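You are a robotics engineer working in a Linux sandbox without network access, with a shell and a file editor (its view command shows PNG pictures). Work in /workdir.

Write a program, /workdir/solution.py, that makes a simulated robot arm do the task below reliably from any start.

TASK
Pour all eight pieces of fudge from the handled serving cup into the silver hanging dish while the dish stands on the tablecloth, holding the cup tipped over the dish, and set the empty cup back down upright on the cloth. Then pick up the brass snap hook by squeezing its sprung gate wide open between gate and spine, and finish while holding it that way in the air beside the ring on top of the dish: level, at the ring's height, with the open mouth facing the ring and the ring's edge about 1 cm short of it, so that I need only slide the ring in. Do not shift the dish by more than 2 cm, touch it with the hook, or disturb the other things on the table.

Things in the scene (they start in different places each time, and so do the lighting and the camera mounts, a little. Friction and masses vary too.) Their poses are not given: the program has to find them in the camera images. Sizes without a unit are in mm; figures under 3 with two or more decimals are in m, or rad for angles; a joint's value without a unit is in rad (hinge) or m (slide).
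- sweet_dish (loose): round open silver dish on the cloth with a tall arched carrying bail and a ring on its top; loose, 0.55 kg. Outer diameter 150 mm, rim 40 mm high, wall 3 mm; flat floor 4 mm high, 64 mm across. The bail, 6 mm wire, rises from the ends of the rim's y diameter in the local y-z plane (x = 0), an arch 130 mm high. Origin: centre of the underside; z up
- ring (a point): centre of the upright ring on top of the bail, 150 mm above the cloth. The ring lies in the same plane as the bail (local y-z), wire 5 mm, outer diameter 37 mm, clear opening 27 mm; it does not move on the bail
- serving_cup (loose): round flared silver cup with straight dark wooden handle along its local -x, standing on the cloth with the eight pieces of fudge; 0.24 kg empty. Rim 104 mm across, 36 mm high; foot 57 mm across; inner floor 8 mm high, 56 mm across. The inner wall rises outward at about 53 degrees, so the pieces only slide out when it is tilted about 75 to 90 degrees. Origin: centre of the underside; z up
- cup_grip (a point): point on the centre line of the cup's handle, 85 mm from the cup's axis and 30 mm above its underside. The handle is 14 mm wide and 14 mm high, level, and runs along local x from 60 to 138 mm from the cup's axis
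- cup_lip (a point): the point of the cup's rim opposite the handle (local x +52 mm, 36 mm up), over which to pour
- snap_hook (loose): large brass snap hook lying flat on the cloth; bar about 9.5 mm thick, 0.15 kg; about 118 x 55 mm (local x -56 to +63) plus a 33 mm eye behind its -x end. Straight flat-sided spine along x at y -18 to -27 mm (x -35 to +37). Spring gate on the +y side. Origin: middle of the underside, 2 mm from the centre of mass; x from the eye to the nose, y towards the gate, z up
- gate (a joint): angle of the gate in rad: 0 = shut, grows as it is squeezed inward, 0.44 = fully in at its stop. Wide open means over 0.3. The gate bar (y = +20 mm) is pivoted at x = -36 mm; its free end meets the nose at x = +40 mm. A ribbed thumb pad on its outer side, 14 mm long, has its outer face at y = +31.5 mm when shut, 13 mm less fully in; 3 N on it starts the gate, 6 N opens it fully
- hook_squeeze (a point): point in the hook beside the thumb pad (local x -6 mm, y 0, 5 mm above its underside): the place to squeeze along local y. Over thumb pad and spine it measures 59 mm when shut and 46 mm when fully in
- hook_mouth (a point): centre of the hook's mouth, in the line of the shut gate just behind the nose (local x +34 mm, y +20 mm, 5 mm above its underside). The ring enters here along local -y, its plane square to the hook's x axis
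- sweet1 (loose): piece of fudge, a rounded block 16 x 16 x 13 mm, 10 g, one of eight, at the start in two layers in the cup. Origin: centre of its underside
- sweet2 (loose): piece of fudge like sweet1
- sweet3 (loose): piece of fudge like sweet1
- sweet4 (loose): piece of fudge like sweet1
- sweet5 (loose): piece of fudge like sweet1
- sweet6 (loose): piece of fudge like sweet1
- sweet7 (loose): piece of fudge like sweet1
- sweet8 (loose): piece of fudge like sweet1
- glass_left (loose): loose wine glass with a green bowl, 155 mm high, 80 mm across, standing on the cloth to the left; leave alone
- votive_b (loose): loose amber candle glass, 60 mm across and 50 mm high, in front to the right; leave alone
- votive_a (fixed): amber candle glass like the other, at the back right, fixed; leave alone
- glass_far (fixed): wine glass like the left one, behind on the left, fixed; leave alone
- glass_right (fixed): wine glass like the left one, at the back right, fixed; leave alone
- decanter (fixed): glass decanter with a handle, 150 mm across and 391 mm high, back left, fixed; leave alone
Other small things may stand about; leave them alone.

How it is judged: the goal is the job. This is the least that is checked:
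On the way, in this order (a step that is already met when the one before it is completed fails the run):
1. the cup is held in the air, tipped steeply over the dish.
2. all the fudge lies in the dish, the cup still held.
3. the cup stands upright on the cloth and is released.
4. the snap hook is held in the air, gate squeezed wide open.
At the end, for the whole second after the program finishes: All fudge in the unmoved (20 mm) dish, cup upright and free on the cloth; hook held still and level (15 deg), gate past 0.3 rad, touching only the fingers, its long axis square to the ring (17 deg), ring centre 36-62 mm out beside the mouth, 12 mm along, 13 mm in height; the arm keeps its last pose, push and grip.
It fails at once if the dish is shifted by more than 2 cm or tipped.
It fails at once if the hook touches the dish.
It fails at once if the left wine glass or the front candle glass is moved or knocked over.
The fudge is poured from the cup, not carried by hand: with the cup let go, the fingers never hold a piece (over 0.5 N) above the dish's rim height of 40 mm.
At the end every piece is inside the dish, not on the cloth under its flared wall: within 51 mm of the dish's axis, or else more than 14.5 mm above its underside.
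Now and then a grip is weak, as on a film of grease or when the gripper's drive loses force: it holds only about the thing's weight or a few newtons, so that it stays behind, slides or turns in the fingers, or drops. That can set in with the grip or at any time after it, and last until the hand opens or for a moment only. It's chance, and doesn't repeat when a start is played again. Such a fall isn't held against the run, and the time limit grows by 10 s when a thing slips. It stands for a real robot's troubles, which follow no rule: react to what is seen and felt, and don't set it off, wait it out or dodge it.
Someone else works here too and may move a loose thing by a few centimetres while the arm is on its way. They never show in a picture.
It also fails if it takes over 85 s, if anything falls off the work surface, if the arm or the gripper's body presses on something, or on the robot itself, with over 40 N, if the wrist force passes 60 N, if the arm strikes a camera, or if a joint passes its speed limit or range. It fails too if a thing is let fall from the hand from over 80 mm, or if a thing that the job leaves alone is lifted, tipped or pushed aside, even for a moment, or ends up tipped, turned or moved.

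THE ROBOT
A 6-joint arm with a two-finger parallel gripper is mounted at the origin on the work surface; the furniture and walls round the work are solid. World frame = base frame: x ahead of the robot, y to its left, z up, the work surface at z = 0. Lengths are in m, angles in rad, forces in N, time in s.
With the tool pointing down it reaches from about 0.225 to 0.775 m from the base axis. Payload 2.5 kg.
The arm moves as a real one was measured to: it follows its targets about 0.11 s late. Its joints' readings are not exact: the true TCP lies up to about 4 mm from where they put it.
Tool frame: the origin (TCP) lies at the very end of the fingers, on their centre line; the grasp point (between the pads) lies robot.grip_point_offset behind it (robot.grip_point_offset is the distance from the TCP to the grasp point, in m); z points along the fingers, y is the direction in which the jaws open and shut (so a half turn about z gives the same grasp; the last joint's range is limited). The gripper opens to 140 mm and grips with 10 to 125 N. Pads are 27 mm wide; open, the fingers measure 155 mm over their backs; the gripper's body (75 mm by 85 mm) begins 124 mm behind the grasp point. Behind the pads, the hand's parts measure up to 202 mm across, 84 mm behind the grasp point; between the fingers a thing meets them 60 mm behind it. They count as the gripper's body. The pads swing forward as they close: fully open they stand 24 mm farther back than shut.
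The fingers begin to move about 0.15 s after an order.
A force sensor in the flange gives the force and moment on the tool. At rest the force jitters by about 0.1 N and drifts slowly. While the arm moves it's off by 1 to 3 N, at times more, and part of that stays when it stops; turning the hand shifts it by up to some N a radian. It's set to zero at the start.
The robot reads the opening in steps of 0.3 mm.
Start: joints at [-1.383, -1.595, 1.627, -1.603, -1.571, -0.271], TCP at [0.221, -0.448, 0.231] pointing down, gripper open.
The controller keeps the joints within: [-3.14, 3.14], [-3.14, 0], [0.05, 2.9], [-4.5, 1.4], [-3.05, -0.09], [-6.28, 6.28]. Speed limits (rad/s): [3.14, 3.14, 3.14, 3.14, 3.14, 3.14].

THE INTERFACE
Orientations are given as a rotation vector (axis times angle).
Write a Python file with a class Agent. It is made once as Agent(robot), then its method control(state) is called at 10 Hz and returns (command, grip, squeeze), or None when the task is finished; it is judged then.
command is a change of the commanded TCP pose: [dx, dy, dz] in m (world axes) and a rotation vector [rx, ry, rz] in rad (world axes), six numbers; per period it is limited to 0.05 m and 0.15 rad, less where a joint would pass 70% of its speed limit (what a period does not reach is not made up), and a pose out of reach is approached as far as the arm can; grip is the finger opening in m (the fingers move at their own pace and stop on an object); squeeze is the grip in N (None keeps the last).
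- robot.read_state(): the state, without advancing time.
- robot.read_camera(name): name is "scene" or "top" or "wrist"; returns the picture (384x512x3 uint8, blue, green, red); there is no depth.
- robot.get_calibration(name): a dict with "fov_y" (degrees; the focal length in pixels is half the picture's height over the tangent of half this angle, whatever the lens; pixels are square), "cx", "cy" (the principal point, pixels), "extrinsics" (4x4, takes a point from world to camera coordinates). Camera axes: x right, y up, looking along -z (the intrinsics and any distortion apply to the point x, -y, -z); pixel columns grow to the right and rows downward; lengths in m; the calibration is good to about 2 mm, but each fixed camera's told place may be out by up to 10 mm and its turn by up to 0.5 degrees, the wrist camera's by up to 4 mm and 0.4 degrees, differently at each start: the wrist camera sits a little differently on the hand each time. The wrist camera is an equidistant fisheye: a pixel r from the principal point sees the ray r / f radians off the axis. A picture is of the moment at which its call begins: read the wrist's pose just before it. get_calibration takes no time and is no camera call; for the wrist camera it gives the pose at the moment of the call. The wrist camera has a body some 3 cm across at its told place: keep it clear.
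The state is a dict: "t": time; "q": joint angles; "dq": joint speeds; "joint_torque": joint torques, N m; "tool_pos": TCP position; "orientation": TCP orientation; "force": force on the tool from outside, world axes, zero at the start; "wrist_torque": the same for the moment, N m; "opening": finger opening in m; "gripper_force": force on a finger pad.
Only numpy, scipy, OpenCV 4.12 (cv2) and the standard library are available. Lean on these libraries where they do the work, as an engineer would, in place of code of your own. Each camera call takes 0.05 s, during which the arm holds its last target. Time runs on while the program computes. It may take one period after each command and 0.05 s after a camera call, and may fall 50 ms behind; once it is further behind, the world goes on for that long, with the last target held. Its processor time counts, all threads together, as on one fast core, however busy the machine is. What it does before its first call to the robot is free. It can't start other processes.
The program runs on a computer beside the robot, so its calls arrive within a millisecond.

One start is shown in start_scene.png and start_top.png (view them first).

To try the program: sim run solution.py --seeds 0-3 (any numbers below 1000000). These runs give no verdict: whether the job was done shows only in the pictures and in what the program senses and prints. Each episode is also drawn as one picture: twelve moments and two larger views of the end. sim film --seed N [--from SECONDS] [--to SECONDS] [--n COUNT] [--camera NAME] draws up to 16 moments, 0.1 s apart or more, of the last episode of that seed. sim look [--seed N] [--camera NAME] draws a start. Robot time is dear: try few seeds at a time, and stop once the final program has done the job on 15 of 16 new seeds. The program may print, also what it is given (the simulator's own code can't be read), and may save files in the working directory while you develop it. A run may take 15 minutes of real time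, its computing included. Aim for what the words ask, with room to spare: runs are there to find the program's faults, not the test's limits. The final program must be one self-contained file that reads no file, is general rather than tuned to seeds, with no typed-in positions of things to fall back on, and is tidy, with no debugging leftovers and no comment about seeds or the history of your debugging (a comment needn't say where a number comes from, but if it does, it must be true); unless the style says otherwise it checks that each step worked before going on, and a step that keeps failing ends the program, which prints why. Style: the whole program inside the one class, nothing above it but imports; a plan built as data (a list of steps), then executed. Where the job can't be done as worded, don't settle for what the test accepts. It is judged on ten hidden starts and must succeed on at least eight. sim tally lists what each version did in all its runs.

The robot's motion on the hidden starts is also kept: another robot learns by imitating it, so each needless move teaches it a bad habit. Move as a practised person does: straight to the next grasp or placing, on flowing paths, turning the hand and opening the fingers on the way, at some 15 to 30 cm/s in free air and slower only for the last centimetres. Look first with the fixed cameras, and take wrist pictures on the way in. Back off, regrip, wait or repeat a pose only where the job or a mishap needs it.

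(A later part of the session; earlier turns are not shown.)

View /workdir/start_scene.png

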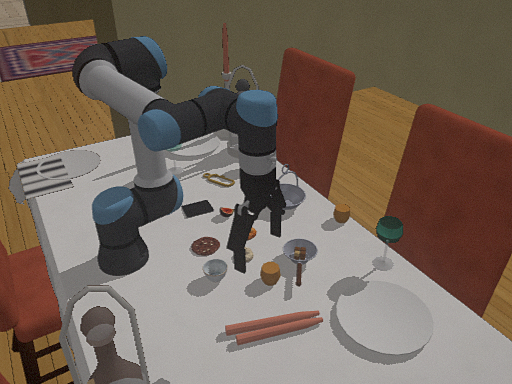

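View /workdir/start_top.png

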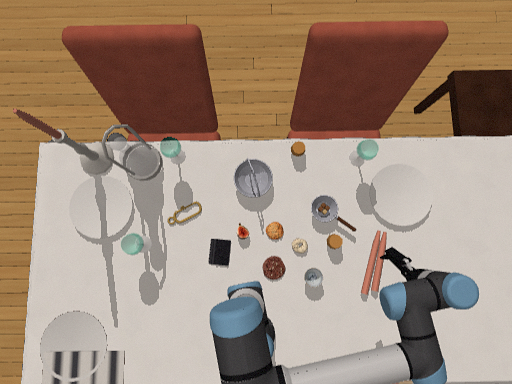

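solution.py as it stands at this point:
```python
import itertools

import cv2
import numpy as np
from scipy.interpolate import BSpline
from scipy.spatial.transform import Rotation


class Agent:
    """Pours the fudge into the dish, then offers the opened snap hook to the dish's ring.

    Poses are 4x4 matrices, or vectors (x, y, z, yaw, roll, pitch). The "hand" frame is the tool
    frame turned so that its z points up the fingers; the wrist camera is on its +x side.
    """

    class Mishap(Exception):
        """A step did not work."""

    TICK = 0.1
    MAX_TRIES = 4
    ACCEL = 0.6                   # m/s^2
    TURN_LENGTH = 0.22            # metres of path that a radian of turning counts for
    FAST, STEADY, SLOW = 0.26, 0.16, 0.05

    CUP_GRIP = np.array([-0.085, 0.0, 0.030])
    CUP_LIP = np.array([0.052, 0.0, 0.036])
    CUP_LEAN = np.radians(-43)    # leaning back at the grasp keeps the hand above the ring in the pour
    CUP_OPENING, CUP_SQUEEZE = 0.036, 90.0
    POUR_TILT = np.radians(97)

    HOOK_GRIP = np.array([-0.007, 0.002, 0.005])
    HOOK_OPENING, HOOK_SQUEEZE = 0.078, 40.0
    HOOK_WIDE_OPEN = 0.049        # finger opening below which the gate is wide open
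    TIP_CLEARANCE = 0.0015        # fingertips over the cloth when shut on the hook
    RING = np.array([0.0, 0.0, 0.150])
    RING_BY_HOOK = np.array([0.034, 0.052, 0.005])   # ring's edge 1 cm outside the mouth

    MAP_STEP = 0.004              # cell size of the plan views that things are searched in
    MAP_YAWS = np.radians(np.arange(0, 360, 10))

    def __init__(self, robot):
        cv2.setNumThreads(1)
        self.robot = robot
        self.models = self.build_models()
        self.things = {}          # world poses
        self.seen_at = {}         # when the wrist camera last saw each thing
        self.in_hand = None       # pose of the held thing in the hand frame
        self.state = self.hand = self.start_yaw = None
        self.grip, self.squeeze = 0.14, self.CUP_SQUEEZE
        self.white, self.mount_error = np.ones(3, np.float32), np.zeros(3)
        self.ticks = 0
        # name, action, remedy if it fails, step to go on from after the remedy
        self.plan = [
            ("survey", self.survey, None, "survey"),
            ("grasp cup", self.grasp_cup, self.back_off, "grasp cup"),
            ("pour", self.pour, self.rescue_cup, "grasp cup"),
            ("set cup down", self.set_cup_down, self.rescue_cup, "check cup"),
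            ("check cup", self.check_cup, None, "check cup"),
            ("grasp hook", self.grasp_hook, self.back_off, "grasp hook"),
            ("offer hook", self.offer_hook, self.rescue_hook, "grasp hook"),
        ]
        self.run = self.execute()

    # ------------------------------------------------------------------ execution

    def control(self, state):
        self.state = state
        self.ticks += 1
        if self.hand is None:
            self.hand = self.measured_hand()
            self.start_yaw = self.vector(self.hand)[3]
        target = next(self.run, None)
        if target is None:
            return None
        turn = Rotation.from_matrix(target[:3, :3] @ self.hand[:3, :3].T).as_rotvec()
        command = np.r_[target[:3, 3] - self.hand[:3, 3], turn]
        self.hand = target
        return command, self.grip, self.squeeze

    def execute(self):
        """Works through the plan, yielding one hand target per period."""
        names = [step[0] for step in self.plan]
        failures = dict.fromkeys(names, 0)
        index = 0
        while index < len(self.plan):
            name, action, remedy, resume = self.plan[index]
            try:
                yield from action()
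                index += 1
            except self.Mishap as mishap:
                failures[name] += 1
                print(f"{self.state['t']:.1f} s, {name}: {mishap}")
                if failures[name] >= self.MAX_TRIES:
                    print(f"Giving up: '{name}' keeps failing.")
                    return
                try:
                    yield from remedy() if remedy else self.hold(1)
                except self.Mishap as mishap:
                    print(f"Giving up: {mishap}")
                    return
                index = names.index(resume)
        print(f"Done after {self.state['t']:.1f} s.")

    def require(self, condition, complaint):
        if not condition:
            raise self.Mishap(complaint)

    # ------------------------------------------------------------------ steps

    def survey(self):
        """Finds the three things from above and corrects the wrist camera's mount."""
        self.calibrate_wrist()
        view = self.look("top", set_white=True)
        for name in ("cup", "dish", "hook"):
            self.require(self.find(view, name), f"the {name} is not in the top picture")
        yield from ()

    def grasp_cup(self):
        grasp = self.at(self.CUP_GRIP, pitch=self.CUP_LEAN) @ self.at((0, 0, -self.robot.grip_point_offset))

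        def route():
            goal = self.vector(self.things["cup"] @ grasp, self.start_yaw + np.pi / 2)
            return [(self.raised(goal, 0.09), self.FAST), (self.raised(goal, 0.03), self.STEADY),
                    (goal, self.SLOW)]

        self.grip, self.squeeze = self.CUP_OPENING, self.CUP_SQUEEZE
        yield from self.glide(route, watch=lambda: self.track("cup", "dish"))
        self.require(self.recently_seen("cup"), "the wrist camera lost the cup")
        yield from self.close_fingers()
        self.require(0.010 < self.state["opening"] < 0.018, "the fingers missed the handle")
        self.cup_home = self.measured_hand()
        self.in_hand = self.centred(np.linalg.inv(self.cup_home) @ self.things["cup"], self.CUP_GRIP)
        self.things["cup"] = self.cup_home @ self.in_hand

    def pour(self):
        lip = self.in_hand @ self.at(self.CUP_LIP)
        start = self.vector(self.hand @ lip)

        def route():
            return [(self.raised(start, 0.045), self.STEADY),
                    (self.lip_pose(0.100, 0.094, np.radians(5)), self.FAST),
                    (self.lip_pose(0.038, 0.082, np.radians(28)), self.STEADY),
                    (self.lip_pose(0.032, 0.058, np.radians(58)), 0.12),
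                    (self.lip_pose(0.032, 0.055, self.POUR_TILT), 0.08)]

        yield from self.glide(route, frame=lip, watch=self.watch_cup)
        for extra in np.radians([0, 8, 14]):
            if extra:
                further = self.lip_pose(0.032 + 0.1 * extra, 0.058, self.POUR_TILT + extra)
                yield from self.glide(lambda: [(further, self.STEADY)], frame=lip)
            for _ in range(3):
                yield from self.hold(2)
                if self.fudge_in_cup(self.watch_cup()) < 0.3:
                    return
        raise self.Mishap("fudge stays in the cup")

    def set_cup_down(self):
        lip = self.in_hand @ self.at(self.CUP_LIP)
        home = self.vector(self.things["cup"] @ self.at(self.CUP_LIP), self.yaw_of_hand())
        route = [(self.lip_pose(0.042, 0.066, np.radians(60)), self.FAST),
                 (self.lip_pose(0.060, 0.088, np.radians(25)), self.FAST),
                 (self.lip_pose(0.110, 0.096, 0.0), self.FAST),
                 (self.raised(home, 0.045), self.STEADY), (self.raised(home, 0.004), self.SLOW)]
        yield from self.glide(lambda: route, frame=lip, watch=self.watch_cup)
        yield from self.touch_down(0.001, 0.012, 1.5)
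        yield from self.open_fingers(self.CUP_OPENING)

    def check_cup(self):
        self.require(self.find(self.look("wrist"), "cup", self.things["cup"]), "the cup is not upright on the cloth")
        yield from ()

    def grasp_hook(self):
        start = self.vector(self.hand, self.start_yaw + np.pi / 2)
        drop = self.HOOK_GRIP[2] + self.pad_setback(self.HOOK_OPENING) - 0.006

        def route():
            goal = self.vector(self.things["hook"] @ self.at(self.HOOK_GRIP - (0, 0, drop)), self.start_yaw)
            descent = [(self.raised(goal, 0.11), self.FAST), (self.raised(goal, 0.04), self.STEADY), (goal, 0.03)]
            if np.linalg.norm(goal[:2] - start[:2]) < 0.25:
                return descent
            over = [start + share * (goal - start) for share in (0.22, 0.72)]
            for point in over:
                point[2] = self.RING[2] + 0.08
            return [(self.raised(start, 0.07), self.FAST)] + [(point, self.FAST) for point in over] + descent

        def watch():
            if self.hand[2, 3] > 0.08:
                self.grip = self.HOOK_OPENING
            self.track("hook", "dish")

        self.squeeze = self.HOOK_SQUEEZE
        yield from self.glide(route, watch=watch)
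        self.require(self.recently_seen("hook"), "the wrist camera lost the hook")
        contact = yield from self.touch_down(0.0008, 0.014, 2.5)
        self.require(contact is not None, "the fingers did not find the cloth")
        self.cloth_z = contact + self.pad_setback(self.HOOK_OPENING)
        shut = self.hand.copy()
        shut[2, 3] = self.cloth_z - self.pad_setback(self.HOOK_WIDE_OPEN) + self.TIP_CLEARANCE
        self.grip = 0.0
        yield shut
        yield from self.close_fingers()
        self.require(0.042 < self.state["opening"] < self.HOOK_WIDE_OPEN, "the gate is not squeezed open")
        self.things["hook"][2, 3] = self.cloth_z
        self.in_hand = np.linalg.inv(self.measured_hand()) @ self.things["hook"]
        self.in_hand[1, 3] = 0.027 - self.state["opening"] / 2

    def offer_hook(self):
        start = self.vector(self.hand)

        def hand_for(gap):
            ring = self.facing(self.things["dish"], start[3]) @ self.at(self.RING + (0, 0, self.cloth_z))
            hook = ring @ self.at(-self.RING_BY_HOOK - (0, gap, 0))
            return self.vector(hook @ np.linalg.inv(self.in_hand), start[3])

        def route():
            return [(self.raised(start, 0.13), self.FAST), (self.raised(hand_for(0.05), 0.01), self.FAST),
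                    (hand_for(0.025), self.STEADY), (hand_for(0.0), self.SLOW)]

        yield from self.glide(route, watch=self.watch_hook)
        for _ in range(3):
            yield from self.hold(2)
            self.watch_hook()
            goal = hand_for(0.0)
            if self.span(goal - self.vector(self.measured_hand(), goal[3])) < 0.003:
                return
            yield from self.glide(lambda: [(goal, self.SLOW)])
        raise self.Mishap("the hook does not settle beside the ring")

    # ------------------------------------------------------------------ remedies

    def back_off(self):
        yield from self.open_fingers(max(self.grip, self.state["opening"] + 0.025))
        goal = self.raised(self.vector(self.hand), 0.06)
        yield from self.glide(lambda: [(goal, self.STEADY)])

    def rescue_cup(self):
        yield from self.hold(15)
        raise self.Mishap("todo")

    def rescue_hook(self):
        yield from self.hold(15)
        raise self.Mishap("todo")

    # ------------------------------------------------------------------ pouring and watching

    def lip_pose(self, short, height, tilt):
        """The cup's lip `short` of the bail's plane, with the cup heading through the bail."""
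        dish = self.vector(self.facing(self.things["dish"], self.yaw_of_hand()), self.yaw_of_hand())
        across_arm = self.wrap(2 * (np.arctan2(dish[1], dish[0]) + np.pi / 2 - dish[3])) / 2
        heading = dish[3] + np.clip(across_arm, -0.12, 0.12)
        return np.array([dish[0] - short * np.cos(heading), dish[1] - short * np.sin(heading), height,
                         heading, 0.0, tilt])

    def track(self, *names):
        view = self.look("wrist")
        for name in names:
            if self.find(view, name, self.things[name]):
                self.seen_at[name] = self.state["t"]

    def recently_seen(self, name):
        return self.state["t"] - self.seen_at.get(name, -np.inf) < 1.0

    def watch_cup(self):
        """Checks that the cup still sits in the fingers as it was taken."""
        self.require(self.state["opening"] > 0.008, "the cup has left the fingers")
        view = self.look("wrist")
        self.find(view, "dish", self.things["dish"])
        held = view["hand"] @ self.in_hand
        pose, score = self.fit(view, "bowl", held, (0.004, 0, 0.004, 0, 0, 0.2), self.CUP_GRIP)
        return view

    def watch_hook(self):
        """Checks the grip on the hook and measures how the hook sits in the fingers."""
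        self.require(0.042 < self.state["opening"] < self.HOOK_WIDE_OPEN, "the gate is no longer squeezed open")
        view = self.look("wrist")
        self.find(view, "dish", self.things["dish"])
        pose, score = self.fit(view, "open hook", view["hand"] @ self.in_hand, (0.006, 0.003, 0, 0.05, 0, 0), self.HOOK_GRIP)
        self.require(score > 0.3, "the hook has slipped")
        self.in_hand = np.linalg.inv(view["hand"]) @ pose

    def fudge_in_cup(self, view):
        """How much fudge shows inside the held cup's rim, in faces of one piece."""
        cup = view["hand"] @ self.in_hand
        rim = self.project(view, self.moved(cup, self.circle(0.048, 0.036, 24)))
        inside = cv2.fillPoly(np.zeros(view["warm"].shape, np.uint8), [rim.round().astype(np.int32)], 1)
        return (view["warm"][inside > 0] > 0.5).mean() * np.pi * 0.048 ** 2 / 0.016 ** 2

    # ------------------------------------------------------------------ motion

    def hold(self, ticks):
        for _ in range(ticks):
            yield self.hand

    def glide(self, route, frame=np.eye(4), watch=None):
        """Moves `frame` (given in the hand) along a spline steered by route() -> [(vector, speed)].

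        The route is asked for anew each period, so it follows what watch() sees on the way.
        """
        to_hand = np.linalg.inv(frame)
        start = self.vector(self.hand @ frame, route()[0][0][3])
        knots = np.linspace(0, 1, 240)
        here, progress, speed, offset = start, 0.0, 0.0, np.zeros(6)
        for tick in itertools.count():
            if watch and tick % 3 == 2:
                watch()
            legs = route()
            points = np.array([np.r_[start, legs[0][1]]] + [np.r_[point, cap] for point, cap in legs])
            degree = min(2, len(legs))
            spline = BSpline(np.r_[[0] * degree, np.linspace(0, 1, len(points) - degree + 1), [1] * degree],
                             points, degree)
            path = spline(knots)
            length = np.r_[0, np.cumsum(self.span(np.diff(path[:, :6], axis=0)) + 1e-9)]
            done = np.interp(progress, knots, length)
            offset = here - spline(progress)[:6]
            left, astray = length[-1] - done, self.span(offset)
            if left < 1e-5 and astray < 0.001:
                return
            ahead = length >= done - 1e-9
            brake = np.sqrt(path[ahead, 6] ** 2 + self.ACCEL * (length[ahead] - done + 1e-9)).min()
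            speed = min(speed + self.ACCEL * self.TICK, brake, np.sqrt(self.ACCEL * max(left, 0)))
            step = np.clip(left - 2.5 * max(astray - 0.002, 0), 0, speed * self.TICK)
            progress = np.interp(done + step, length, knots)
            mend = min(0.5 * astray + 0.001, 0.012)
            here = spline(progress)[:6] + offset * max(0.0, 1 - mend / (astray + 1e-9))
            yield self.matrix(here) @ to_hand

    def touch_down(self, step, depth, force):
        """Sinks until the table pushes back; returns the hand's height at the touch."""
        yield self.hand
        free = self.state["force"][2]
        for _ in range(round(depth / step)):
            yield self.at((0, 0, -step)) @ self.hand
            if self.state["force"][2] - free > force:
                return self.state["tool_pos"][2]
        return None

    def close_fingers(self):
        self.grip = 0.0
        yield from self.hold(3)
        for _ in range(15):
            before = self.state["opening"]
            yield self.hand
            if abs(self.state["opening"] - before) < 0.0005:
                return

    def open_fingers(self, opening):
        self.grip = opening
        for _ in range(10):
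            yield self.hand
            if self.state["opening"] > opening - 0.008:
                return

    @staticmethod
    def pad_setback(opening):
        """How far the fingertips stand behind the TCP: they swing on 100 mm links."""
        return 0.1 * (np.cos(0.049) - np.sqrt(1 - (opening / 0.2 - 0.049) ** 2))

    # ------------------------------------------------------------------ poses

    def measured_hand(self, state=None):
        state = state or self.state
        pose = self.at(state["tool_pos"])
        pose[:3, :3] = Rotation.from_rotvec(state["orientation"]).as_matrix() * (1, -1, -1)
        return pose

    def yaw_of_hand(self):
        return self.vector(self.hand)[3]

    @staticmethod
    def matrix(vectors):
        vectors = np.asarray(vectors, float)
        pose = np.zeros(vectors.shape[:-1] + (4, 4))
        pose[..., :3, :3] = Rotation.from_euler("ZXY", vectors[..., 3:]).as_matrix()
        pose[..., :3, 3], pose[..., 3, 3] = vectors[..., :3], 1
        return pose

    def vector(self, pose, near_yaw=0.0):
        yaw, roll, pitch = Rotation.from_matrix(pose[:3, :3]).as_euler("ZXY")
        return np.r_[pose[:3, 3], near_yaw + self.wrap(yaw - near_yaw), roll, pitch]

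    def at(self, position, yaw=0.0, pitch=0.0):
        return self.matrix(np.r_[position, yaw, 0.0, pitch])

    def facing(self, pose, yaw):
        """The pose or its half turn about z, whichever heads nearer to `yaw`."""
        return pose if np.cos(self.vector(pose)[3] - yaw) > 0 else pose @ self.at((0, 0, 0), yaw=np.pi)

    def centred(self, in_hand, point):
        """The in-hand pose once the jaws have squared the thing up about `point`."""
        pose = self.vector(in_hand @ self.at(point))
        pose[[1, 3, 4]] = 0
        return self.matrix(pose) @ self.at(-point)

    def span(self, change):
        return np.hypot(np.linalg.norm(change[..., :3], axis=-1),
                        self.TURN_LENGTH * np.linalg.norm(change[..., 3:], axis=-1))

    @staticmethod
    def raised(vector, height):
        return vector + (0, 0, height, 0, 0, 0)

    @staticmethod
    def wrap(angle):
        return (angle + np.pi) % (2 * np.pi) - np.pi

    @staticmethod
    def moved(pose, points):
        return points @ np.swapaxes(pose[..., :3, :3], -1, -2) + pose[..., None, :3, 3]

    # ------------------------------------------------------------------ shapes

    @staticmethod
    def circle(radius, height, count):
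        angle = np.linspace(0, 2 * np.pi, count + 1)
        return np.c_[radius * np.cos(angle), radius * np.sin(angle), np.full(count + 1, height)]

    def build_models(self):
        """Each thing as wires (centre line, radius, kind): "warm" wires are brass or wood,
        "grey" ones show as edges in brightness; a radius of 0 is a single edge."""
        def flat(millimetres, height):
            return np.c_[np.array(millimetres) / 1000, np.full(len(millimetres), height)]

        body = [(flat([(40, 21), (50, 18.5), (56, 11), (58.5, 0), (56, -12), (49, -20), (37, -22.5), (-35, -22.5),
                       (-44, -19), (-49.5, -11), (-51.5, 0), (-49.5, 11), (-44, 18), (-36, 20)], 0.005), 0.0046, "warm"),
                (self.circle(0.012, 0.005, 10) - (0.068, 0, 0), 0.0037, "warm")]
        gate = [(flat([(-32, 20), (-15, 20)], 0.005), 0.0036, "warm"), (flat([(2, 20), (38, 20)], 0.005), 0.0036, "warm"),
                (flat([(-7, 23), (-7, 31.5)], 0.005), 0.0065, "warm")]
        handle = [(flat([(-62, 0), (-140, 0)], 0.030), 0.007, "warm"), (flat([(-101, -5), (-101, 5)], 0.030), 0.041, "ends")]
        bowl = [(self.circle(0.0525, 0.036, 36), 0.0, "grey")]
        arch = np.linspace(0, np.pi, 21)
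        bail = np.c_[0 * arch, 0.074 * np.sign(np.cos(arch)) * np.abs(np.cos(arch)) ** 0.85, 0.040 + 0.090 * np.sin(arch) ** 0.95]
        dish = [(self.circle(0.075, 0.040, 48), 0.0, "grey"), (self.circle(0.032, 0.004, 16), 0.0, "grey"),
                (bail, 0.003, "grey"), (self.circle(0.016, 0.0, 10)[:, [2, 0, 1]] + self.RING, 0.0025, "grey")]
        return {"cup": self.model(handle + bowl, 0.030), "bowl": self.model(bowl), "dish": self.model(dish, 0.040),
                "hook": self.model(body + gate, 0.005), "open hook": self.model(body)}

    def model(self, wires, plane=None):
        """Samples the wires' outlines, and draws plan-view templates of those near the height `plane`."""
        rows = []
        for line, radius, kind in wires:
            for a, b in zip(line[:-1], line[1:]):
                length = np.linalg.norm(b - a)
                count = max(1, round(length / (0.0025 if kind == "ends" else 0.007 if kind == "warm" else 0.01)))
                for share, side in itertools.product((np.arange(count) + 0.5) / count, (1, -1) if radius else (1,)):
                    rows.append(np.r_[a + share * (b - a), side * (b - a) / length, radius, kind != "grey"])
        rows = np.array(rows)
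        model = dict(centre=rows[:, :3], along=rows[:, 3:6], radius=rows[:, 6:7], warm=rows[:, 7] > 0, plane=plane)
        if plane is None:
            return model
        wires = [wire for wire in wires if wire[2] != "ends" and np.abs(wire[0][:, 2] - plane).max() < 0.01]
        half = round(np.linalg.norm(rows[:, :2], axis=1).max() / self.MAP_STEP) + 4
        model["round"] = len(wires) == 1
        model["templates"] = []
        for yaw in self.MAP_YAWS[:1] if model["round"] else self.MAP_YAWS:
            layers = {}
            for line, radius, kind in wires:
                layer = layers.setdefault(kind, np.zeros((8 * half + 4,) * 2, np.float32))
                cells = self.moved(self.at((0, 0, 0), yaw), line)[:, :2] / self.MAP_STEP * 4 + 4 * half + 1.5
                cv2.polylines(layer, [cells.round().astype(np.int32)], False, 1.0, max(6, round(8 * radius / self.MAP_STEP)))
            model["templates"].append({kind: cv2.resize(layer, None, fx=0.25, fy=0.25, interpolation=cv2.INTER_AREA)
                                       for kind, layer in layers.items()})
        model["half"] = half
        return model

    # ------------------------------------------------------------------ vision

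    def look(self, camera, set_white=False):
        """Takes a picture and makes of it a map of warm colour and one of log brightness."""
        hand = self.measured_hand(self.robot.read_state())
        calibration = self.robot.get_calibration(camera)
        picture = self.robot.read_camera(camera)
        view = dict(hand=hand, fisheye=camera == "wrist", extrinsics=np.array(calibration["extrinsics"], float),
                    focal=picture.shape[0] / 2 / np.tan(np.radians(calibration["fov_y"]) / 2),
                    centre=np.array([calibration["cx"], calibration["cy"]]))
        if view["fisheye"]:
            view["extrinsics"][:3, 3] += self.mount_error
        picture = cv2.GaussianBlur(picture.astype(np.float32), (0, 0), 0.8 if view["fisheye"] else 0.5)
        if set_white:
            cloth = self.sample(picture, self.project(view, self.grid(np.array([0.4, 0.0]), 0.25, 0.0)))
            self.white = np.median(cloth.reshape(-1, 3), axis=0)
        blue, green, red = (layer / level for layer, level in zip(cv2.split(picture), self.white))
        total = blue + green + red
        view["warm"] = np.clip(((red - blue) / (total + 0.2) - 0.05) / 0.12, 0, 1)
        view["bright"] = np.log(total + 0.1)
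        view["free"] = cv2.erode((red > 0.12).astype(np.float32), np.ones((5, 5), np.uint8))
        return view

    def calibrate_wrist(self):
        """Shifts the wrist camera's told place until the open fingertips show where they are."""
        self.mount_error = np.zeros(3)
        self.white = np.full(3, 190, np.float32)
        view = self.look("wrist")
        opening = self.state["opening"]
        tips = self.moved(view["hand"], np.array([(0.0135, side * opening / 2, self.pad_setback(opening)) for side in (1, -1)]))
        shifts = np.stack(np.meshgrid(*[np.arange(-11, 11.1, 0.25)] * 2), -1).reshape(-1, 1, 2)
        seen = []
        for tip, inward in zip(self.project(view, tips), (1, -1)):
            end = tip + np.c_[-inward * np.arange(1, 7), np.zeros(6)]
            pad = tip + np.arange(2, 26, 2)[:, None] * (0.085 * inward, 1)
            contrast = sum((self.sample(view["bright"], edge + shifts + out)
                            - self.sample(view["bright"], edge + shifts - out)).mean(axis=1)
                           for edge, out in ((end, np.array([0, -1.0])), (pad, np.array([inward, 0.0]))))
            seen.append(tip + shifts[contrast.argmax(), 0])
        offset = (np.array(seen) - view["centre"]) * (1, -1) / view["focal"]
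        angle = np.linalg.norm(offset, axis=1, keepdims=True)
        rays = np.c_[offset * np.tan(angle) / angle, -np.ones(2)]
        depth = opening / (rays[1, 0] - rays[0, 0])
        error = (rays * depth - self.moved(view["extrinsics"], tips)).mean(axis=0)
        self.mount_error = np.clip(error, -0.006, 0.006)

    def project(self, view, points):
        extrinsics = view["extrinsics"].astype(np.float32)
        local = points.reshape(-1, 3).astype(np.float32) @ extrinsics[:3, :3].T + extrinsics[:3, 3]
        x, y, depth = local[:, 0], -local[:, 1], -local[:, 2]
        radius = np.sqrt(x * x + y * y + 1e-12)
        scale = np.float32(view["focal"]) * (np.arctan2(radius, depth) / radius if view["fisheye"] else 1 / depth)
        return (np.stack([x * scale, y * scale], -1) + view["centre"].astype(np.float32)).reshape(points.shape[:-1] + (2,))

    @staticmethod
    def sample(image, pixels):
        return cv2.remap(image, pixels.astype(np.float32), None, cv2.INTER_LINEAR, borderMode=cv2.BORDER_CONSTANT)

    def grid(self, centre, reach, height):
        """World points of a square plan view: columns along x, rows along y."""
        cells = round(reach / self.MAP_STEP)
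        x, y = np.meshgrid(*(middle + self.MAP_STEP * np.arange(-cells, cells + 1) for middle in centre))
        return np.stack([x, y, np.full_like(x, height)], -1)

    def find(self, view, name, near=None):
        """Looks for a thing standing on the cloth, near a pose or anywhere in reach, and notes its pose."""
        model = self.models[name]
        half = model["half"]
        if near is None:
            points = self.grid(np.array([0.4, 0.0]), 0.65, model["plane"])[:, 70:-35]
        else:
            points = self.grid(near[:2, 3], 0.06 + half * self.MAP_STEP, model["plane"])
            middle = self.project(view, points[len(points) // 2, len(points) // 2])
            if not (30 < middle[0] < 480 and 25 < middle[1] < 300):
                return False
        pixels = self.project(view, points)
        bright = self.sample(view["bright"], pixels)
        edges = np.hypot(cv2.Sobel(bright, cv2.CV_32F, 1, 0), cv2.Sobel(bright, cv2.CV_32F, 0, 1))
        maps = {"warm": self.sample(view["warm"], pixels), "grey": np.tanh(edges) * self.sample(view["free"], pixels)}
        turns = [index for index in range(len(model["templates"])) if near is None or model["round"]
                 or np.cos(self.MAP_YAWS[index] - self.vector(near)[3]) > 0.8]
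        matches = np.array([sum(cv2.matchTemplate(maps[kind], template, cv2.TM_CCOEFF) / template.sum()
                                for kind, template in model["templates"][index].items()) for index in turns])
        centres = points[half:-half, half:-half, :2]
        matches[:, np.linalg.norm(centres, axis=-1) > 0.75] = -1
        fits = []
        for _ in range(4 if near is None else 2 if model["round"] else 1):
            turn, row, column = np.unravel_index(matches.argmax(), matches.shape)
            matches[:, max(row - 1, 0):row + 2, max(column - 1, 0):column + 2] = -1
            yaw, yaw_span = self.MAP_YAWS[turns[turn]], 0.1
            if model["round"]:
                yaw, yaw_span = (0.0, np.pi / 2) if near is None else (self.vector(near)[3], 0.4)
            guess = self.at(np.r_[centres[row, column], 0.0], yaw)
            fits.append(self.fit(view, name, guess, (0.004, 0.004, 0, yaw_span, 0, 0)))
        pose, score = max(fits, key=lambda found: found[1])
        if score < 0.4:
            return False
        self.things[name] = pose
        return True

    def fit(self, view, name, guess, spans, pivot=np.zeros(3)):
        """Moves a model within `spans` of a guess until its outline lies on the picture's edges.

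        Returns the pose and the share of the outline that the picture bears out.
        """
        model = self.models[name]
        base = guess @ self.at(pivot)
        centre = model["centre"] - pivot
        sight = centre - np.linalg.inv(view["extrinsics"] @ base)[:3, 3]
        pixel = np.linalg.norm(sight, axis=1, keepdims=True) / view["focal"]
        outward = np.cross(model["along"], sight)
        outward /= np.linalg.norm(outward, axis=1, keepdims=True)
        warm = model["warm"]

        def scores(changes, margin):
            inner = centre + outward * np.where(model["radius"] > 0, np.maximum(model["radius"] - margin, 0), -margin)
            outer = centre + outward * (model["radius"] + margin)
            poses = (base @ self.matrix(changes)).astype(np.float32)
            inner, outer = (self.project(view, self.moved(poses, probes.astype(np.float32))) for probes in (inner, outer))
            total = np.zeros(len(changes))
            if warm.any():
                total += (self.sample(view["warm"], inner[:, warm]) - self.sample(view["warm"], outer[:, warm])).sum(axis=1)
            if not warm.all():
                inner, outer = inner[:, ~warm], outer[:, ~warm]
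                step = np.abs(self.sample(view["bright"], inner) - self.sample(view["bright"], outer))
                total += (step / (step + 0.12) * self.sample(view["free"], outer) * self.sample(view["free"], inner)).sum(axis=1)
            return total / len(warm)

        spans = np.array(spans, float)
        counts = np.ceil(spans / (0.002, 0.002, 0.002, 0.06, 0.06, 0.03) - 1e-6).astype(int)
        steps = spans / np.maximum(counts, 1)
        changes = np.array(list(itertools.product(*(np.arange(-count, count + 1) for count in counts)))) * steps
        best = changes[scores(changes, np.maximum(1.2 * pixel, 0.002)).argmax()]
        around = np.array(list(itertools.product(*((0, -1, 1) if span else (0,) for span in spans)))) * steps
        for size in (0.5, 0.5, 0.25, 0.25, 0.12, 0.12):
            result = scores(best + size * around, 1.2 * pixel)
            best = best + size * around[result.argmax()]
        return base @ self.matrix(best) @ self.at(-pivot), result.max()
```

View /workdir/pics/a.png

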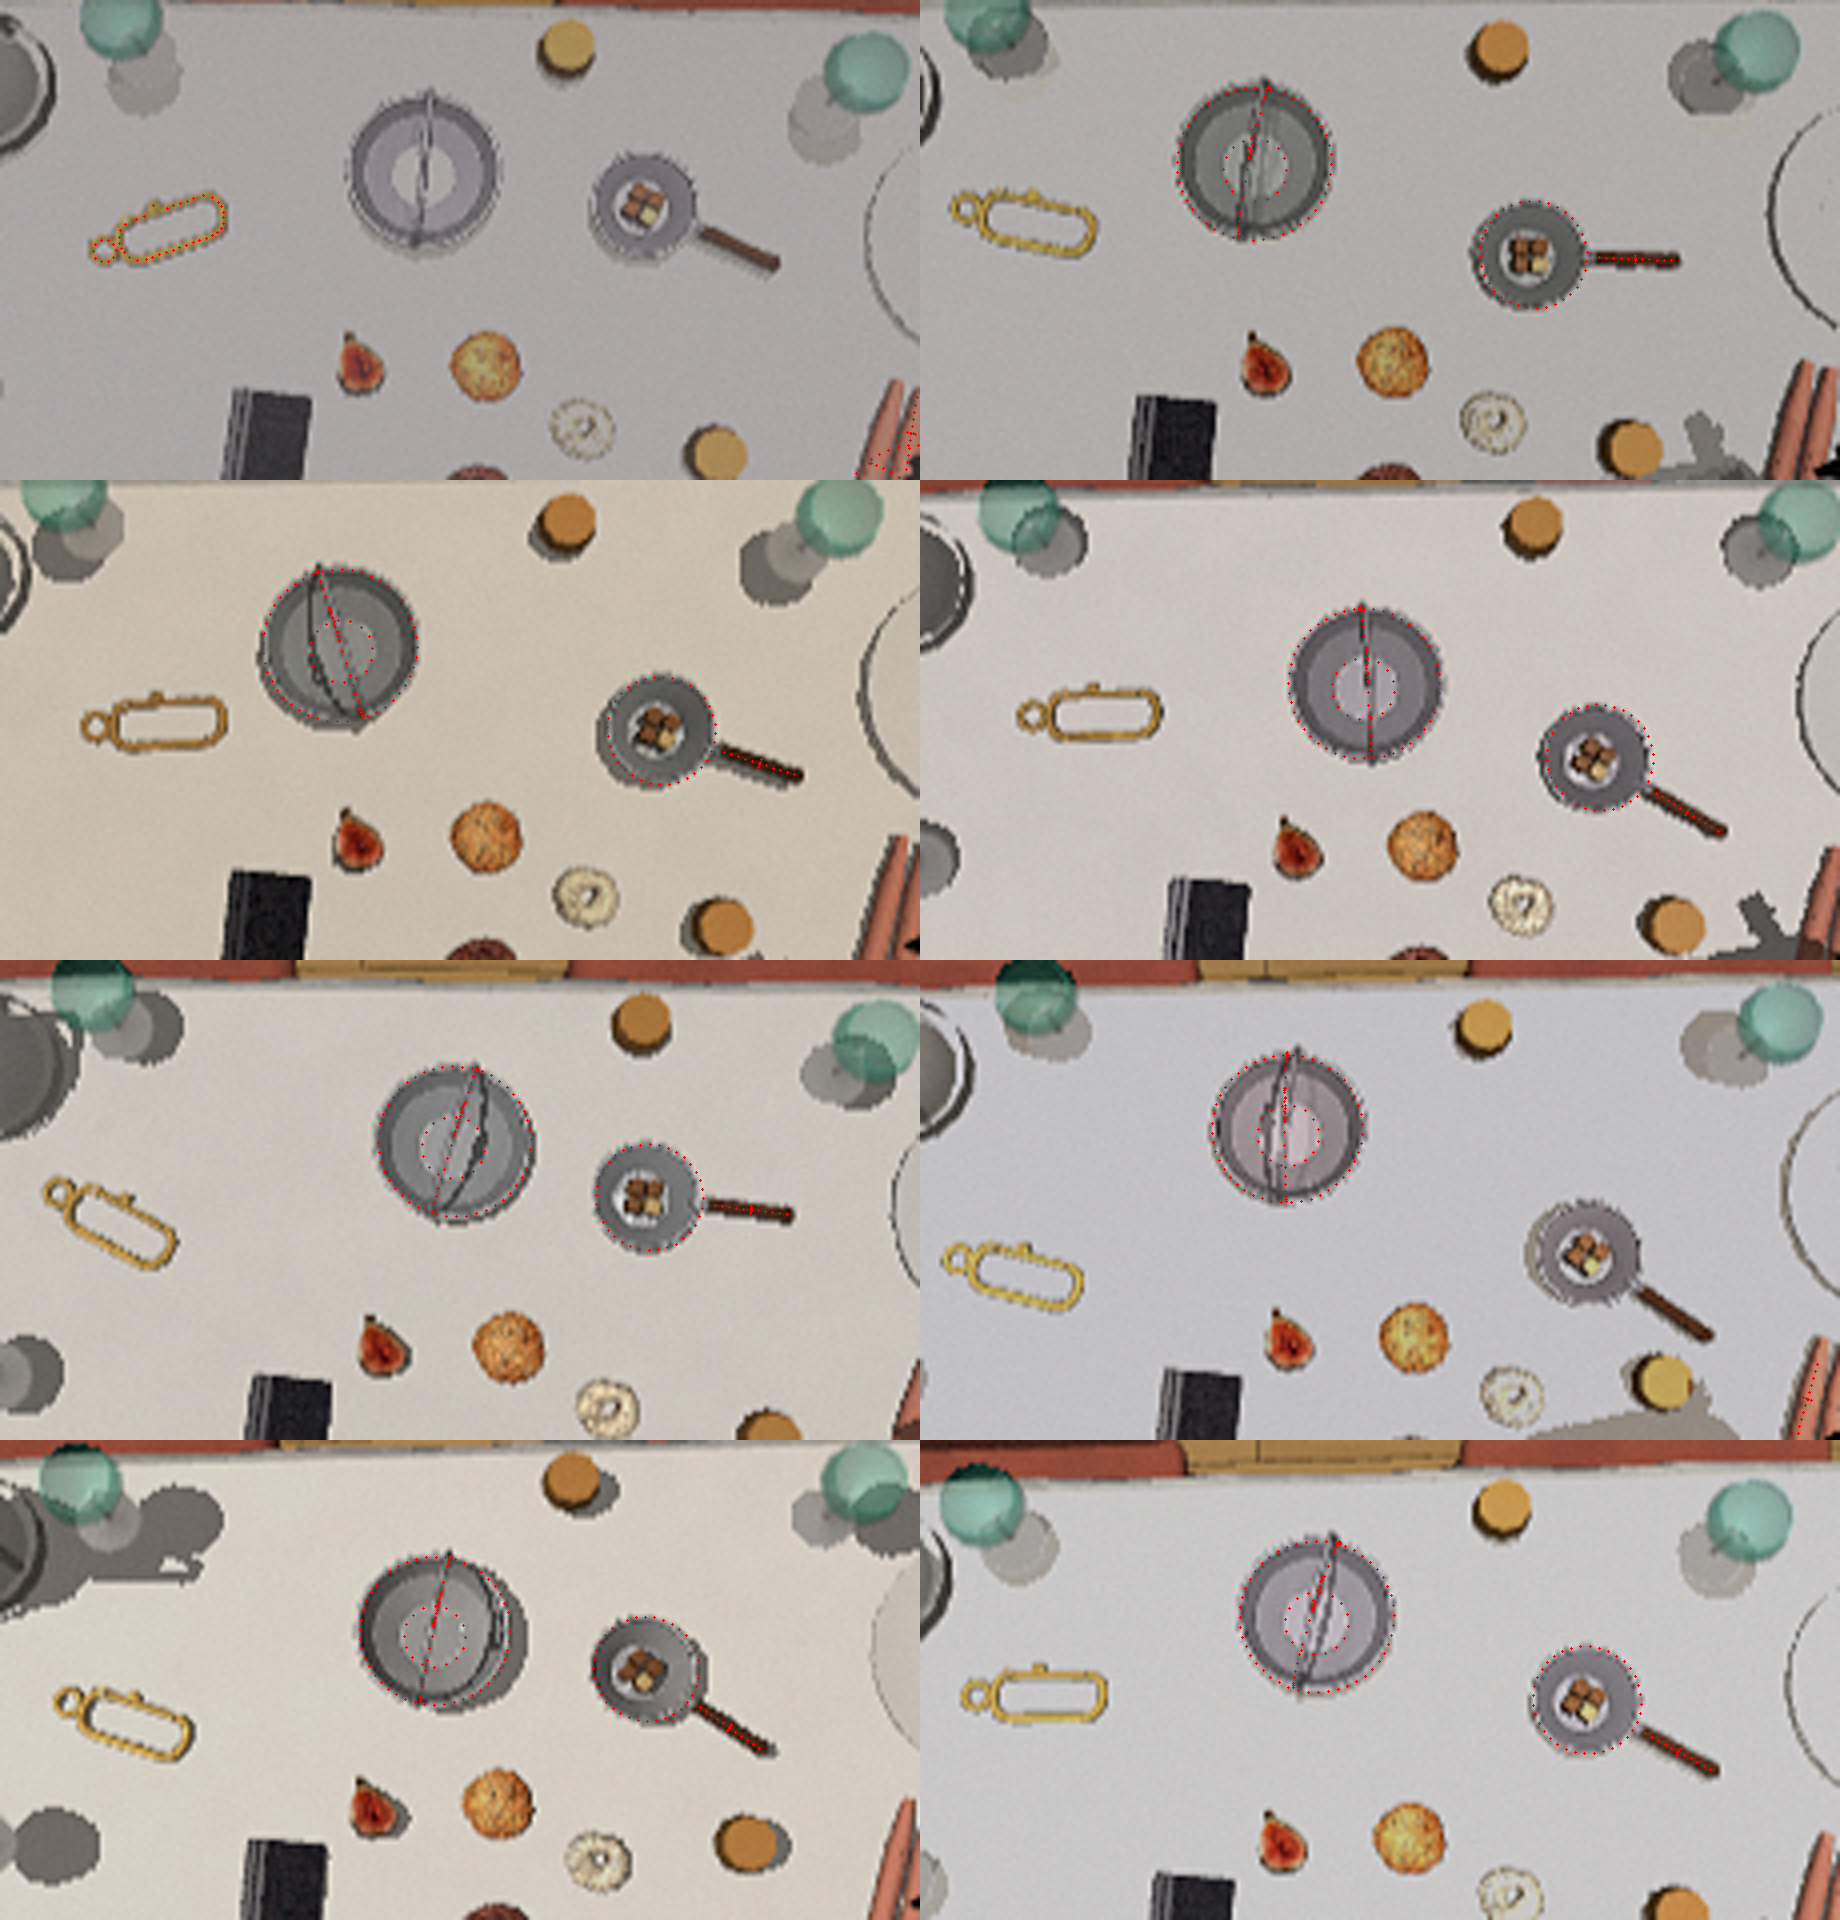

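```bash
cd /workdir; python3 - <<'E'
s=open('solution.py').read()
s=s.replace('''                cv2.polylines(layer, [cells.round().astype(np.int32)], False, 1.0, max(6, round(8 * radius / self.MAP_STEP)))
''','''                cells = [cells.round().astype(np.int32)]
                cv2.polylines(layer, cells, False, 1.0, max(6, round(8 * radius / self.MAP_STEP)))
                if kind == "grey":
                    layers["filled"] = cv2.fillPoly(np.zeros_like(layer), cells, 1.0)
''')
s=s.replace('''        maps = {"warm": self.sample(view["warm"], pixels), "grey": np.tanh(edges) * self.sample(view["free"], pixels)}
''','''        warm = self.sample(view["warm"], pixels)
        silver = self.sample(view["free"], pixels) * (1 - warm)
        maps = {"warm": warm, "grey": np.tanh(edges) * silver,
                "filled": np.clip((np.percentile(bright, 70) - bright) / 0.2, 0, 1).astype(np.float32) * silver}
''')
s=s.replace("cv2.TM_CCOEFF) / template.sum()","cv2.TM_CCOEFF_NORMED)")
s=s.replace('''            contrast = sum((self.sample(view["bright"], edge + shifts + out)
                            - self.sample(view["bright"], edge + shifts - out)).mean(axis=1)''','''            contrast = sum((self.sample(light, edge + shifts + out) - self.sample(light, edge + shifts - out)).mean(axis=1)''')
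s=s.replace('''        seen = []
''','''        light, seen = np.minimum(np.exp(view["bright"]), 3.0), []
''')
open('solution.py','w').write(s)
E
OMP_NUM_THREADS=1 OPENBLAS_NUM_THREADS=1 python3 off.py | sed 's/| cup[^|]*//'
```

```text
the hook is not in the top picture
71369033.pkl 0.37 [-0.8 -0.7  3.5] {'cup': [0.305, 0.133, 121.415], 'dish': [0.578, -0.025, 82.506]} [0.44, 0.39, 0.44, 0.39, 0.61, 0.61, 0.6, 0.6, 0.0, 0.0, 0.0, 0.0]
the hook is not in the top picture
71941351.pkl 0.55 [-2.8 -0.   2. ] {'cup': [0.491, -0.222, 87.142], 'dish': [0.582, 0.048, 77.506]} [0.81, 0.78, 0.81, 0.8, 0.69, 0.69, 0.68, 0.67, 0.0, 0.0, 0.0, 0.0]
the hook is not in the top picture
76660217.pkl 0.41 [-4.6 -1.3  1. ] {'cup': [0.477, -0.243, 70.721], 'dish': [0.566, 0.067, -73.772]} [0.2, 0.17, 0.76, 0.15, 0.62, 0.62, 0.62, 0.57, 0.0, 0.0, 0.0, 0.0]
the cup is not in the top picture
79121659.pkl 0.2 [-2.1 -0.   2.6] {} [0.3, 0.28, 0.23, 0.29]
the hook is not in the top picture
80230942.pkl 0.4 [-1.  -1.9  1.8] {'cup': [0.535, -0.222, 83.215], 'dish': [0.59, -0.031, 72.505]} [0.84, 0.84, 0.36, 0.84, 0.64, 0.59, 0.6, 0.64, 0.0, 0.0, 0.0, 0.0]
the hook is not in the top picture
81012111.pkl 0.4 [-0.9  3.6  0.1] {'cup': [0.462, -0.26, 52.496], 'dish': [0.593, 0.038, 88.34]} [0.78, 0.74, 0.78, 0.75, 0.68, 0.68, 0.68, 0.67, 0.0, 0.0, 0.0, 0.0]
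the cup is not in the top picture
81442897.pkl 0.15 [-1.  -2.1 -0.5] {} [0.21, 0.21, 0.21, 0.2]
the hook is not in the top picture
84526065.pkl 0.38 [-2.   2.2 -1.8] {'cup': [0.503, -0.256, 58.572], 'dish': [0.593, 0.002, 70.005]} [0.81, 0.81, 0.79, 0.81, 0.66, 0.65, 0.64, 0.65, 0.0, 0.0, 0.0, 0.0]
the cup is not in the top picture
79121659.pkl 0.15 [-2.1 -0.   2.6] {} [0.3, 0.28, 0.23, 0.29]
3 0.004
7 0.003
11 0.003
15 0.002
19 0.003
23 0.002
27 0.002
31 0.002
35 0.002
39 0.002
43 0.002
47 0.002
51 0.002
55 0.002
59 0.002
63 0.002
67 0.002
71 0.002
75 0.002
79 0.002
83 0.002
87 0.002
91 0.002
95 0.002
99 0.002
103 0.002
107 0.002
111 0.002
115 0.002
119 0.002
123 0.002
127 0.002
131 0.002
135 0.002
139 0.002
143 0.002
147 0.002
151 0.002
155 0.002
159 0.002
163 0.002
167 0.002
171 0.002
175 0.002
179 0.002
183 0.002
187 0.002
191 0.002
195 0.002
199 0.002
203 0.002
207 0.002
211 0.002
215 0.002
219 0.002
223 0.002
227 0.002
231 0.002
235 0.002
239 0.002
243 0.002
247 0.002
251 0.002
255 0.002
259 0.002
263 0.002
267 0.002
271 0.002
```

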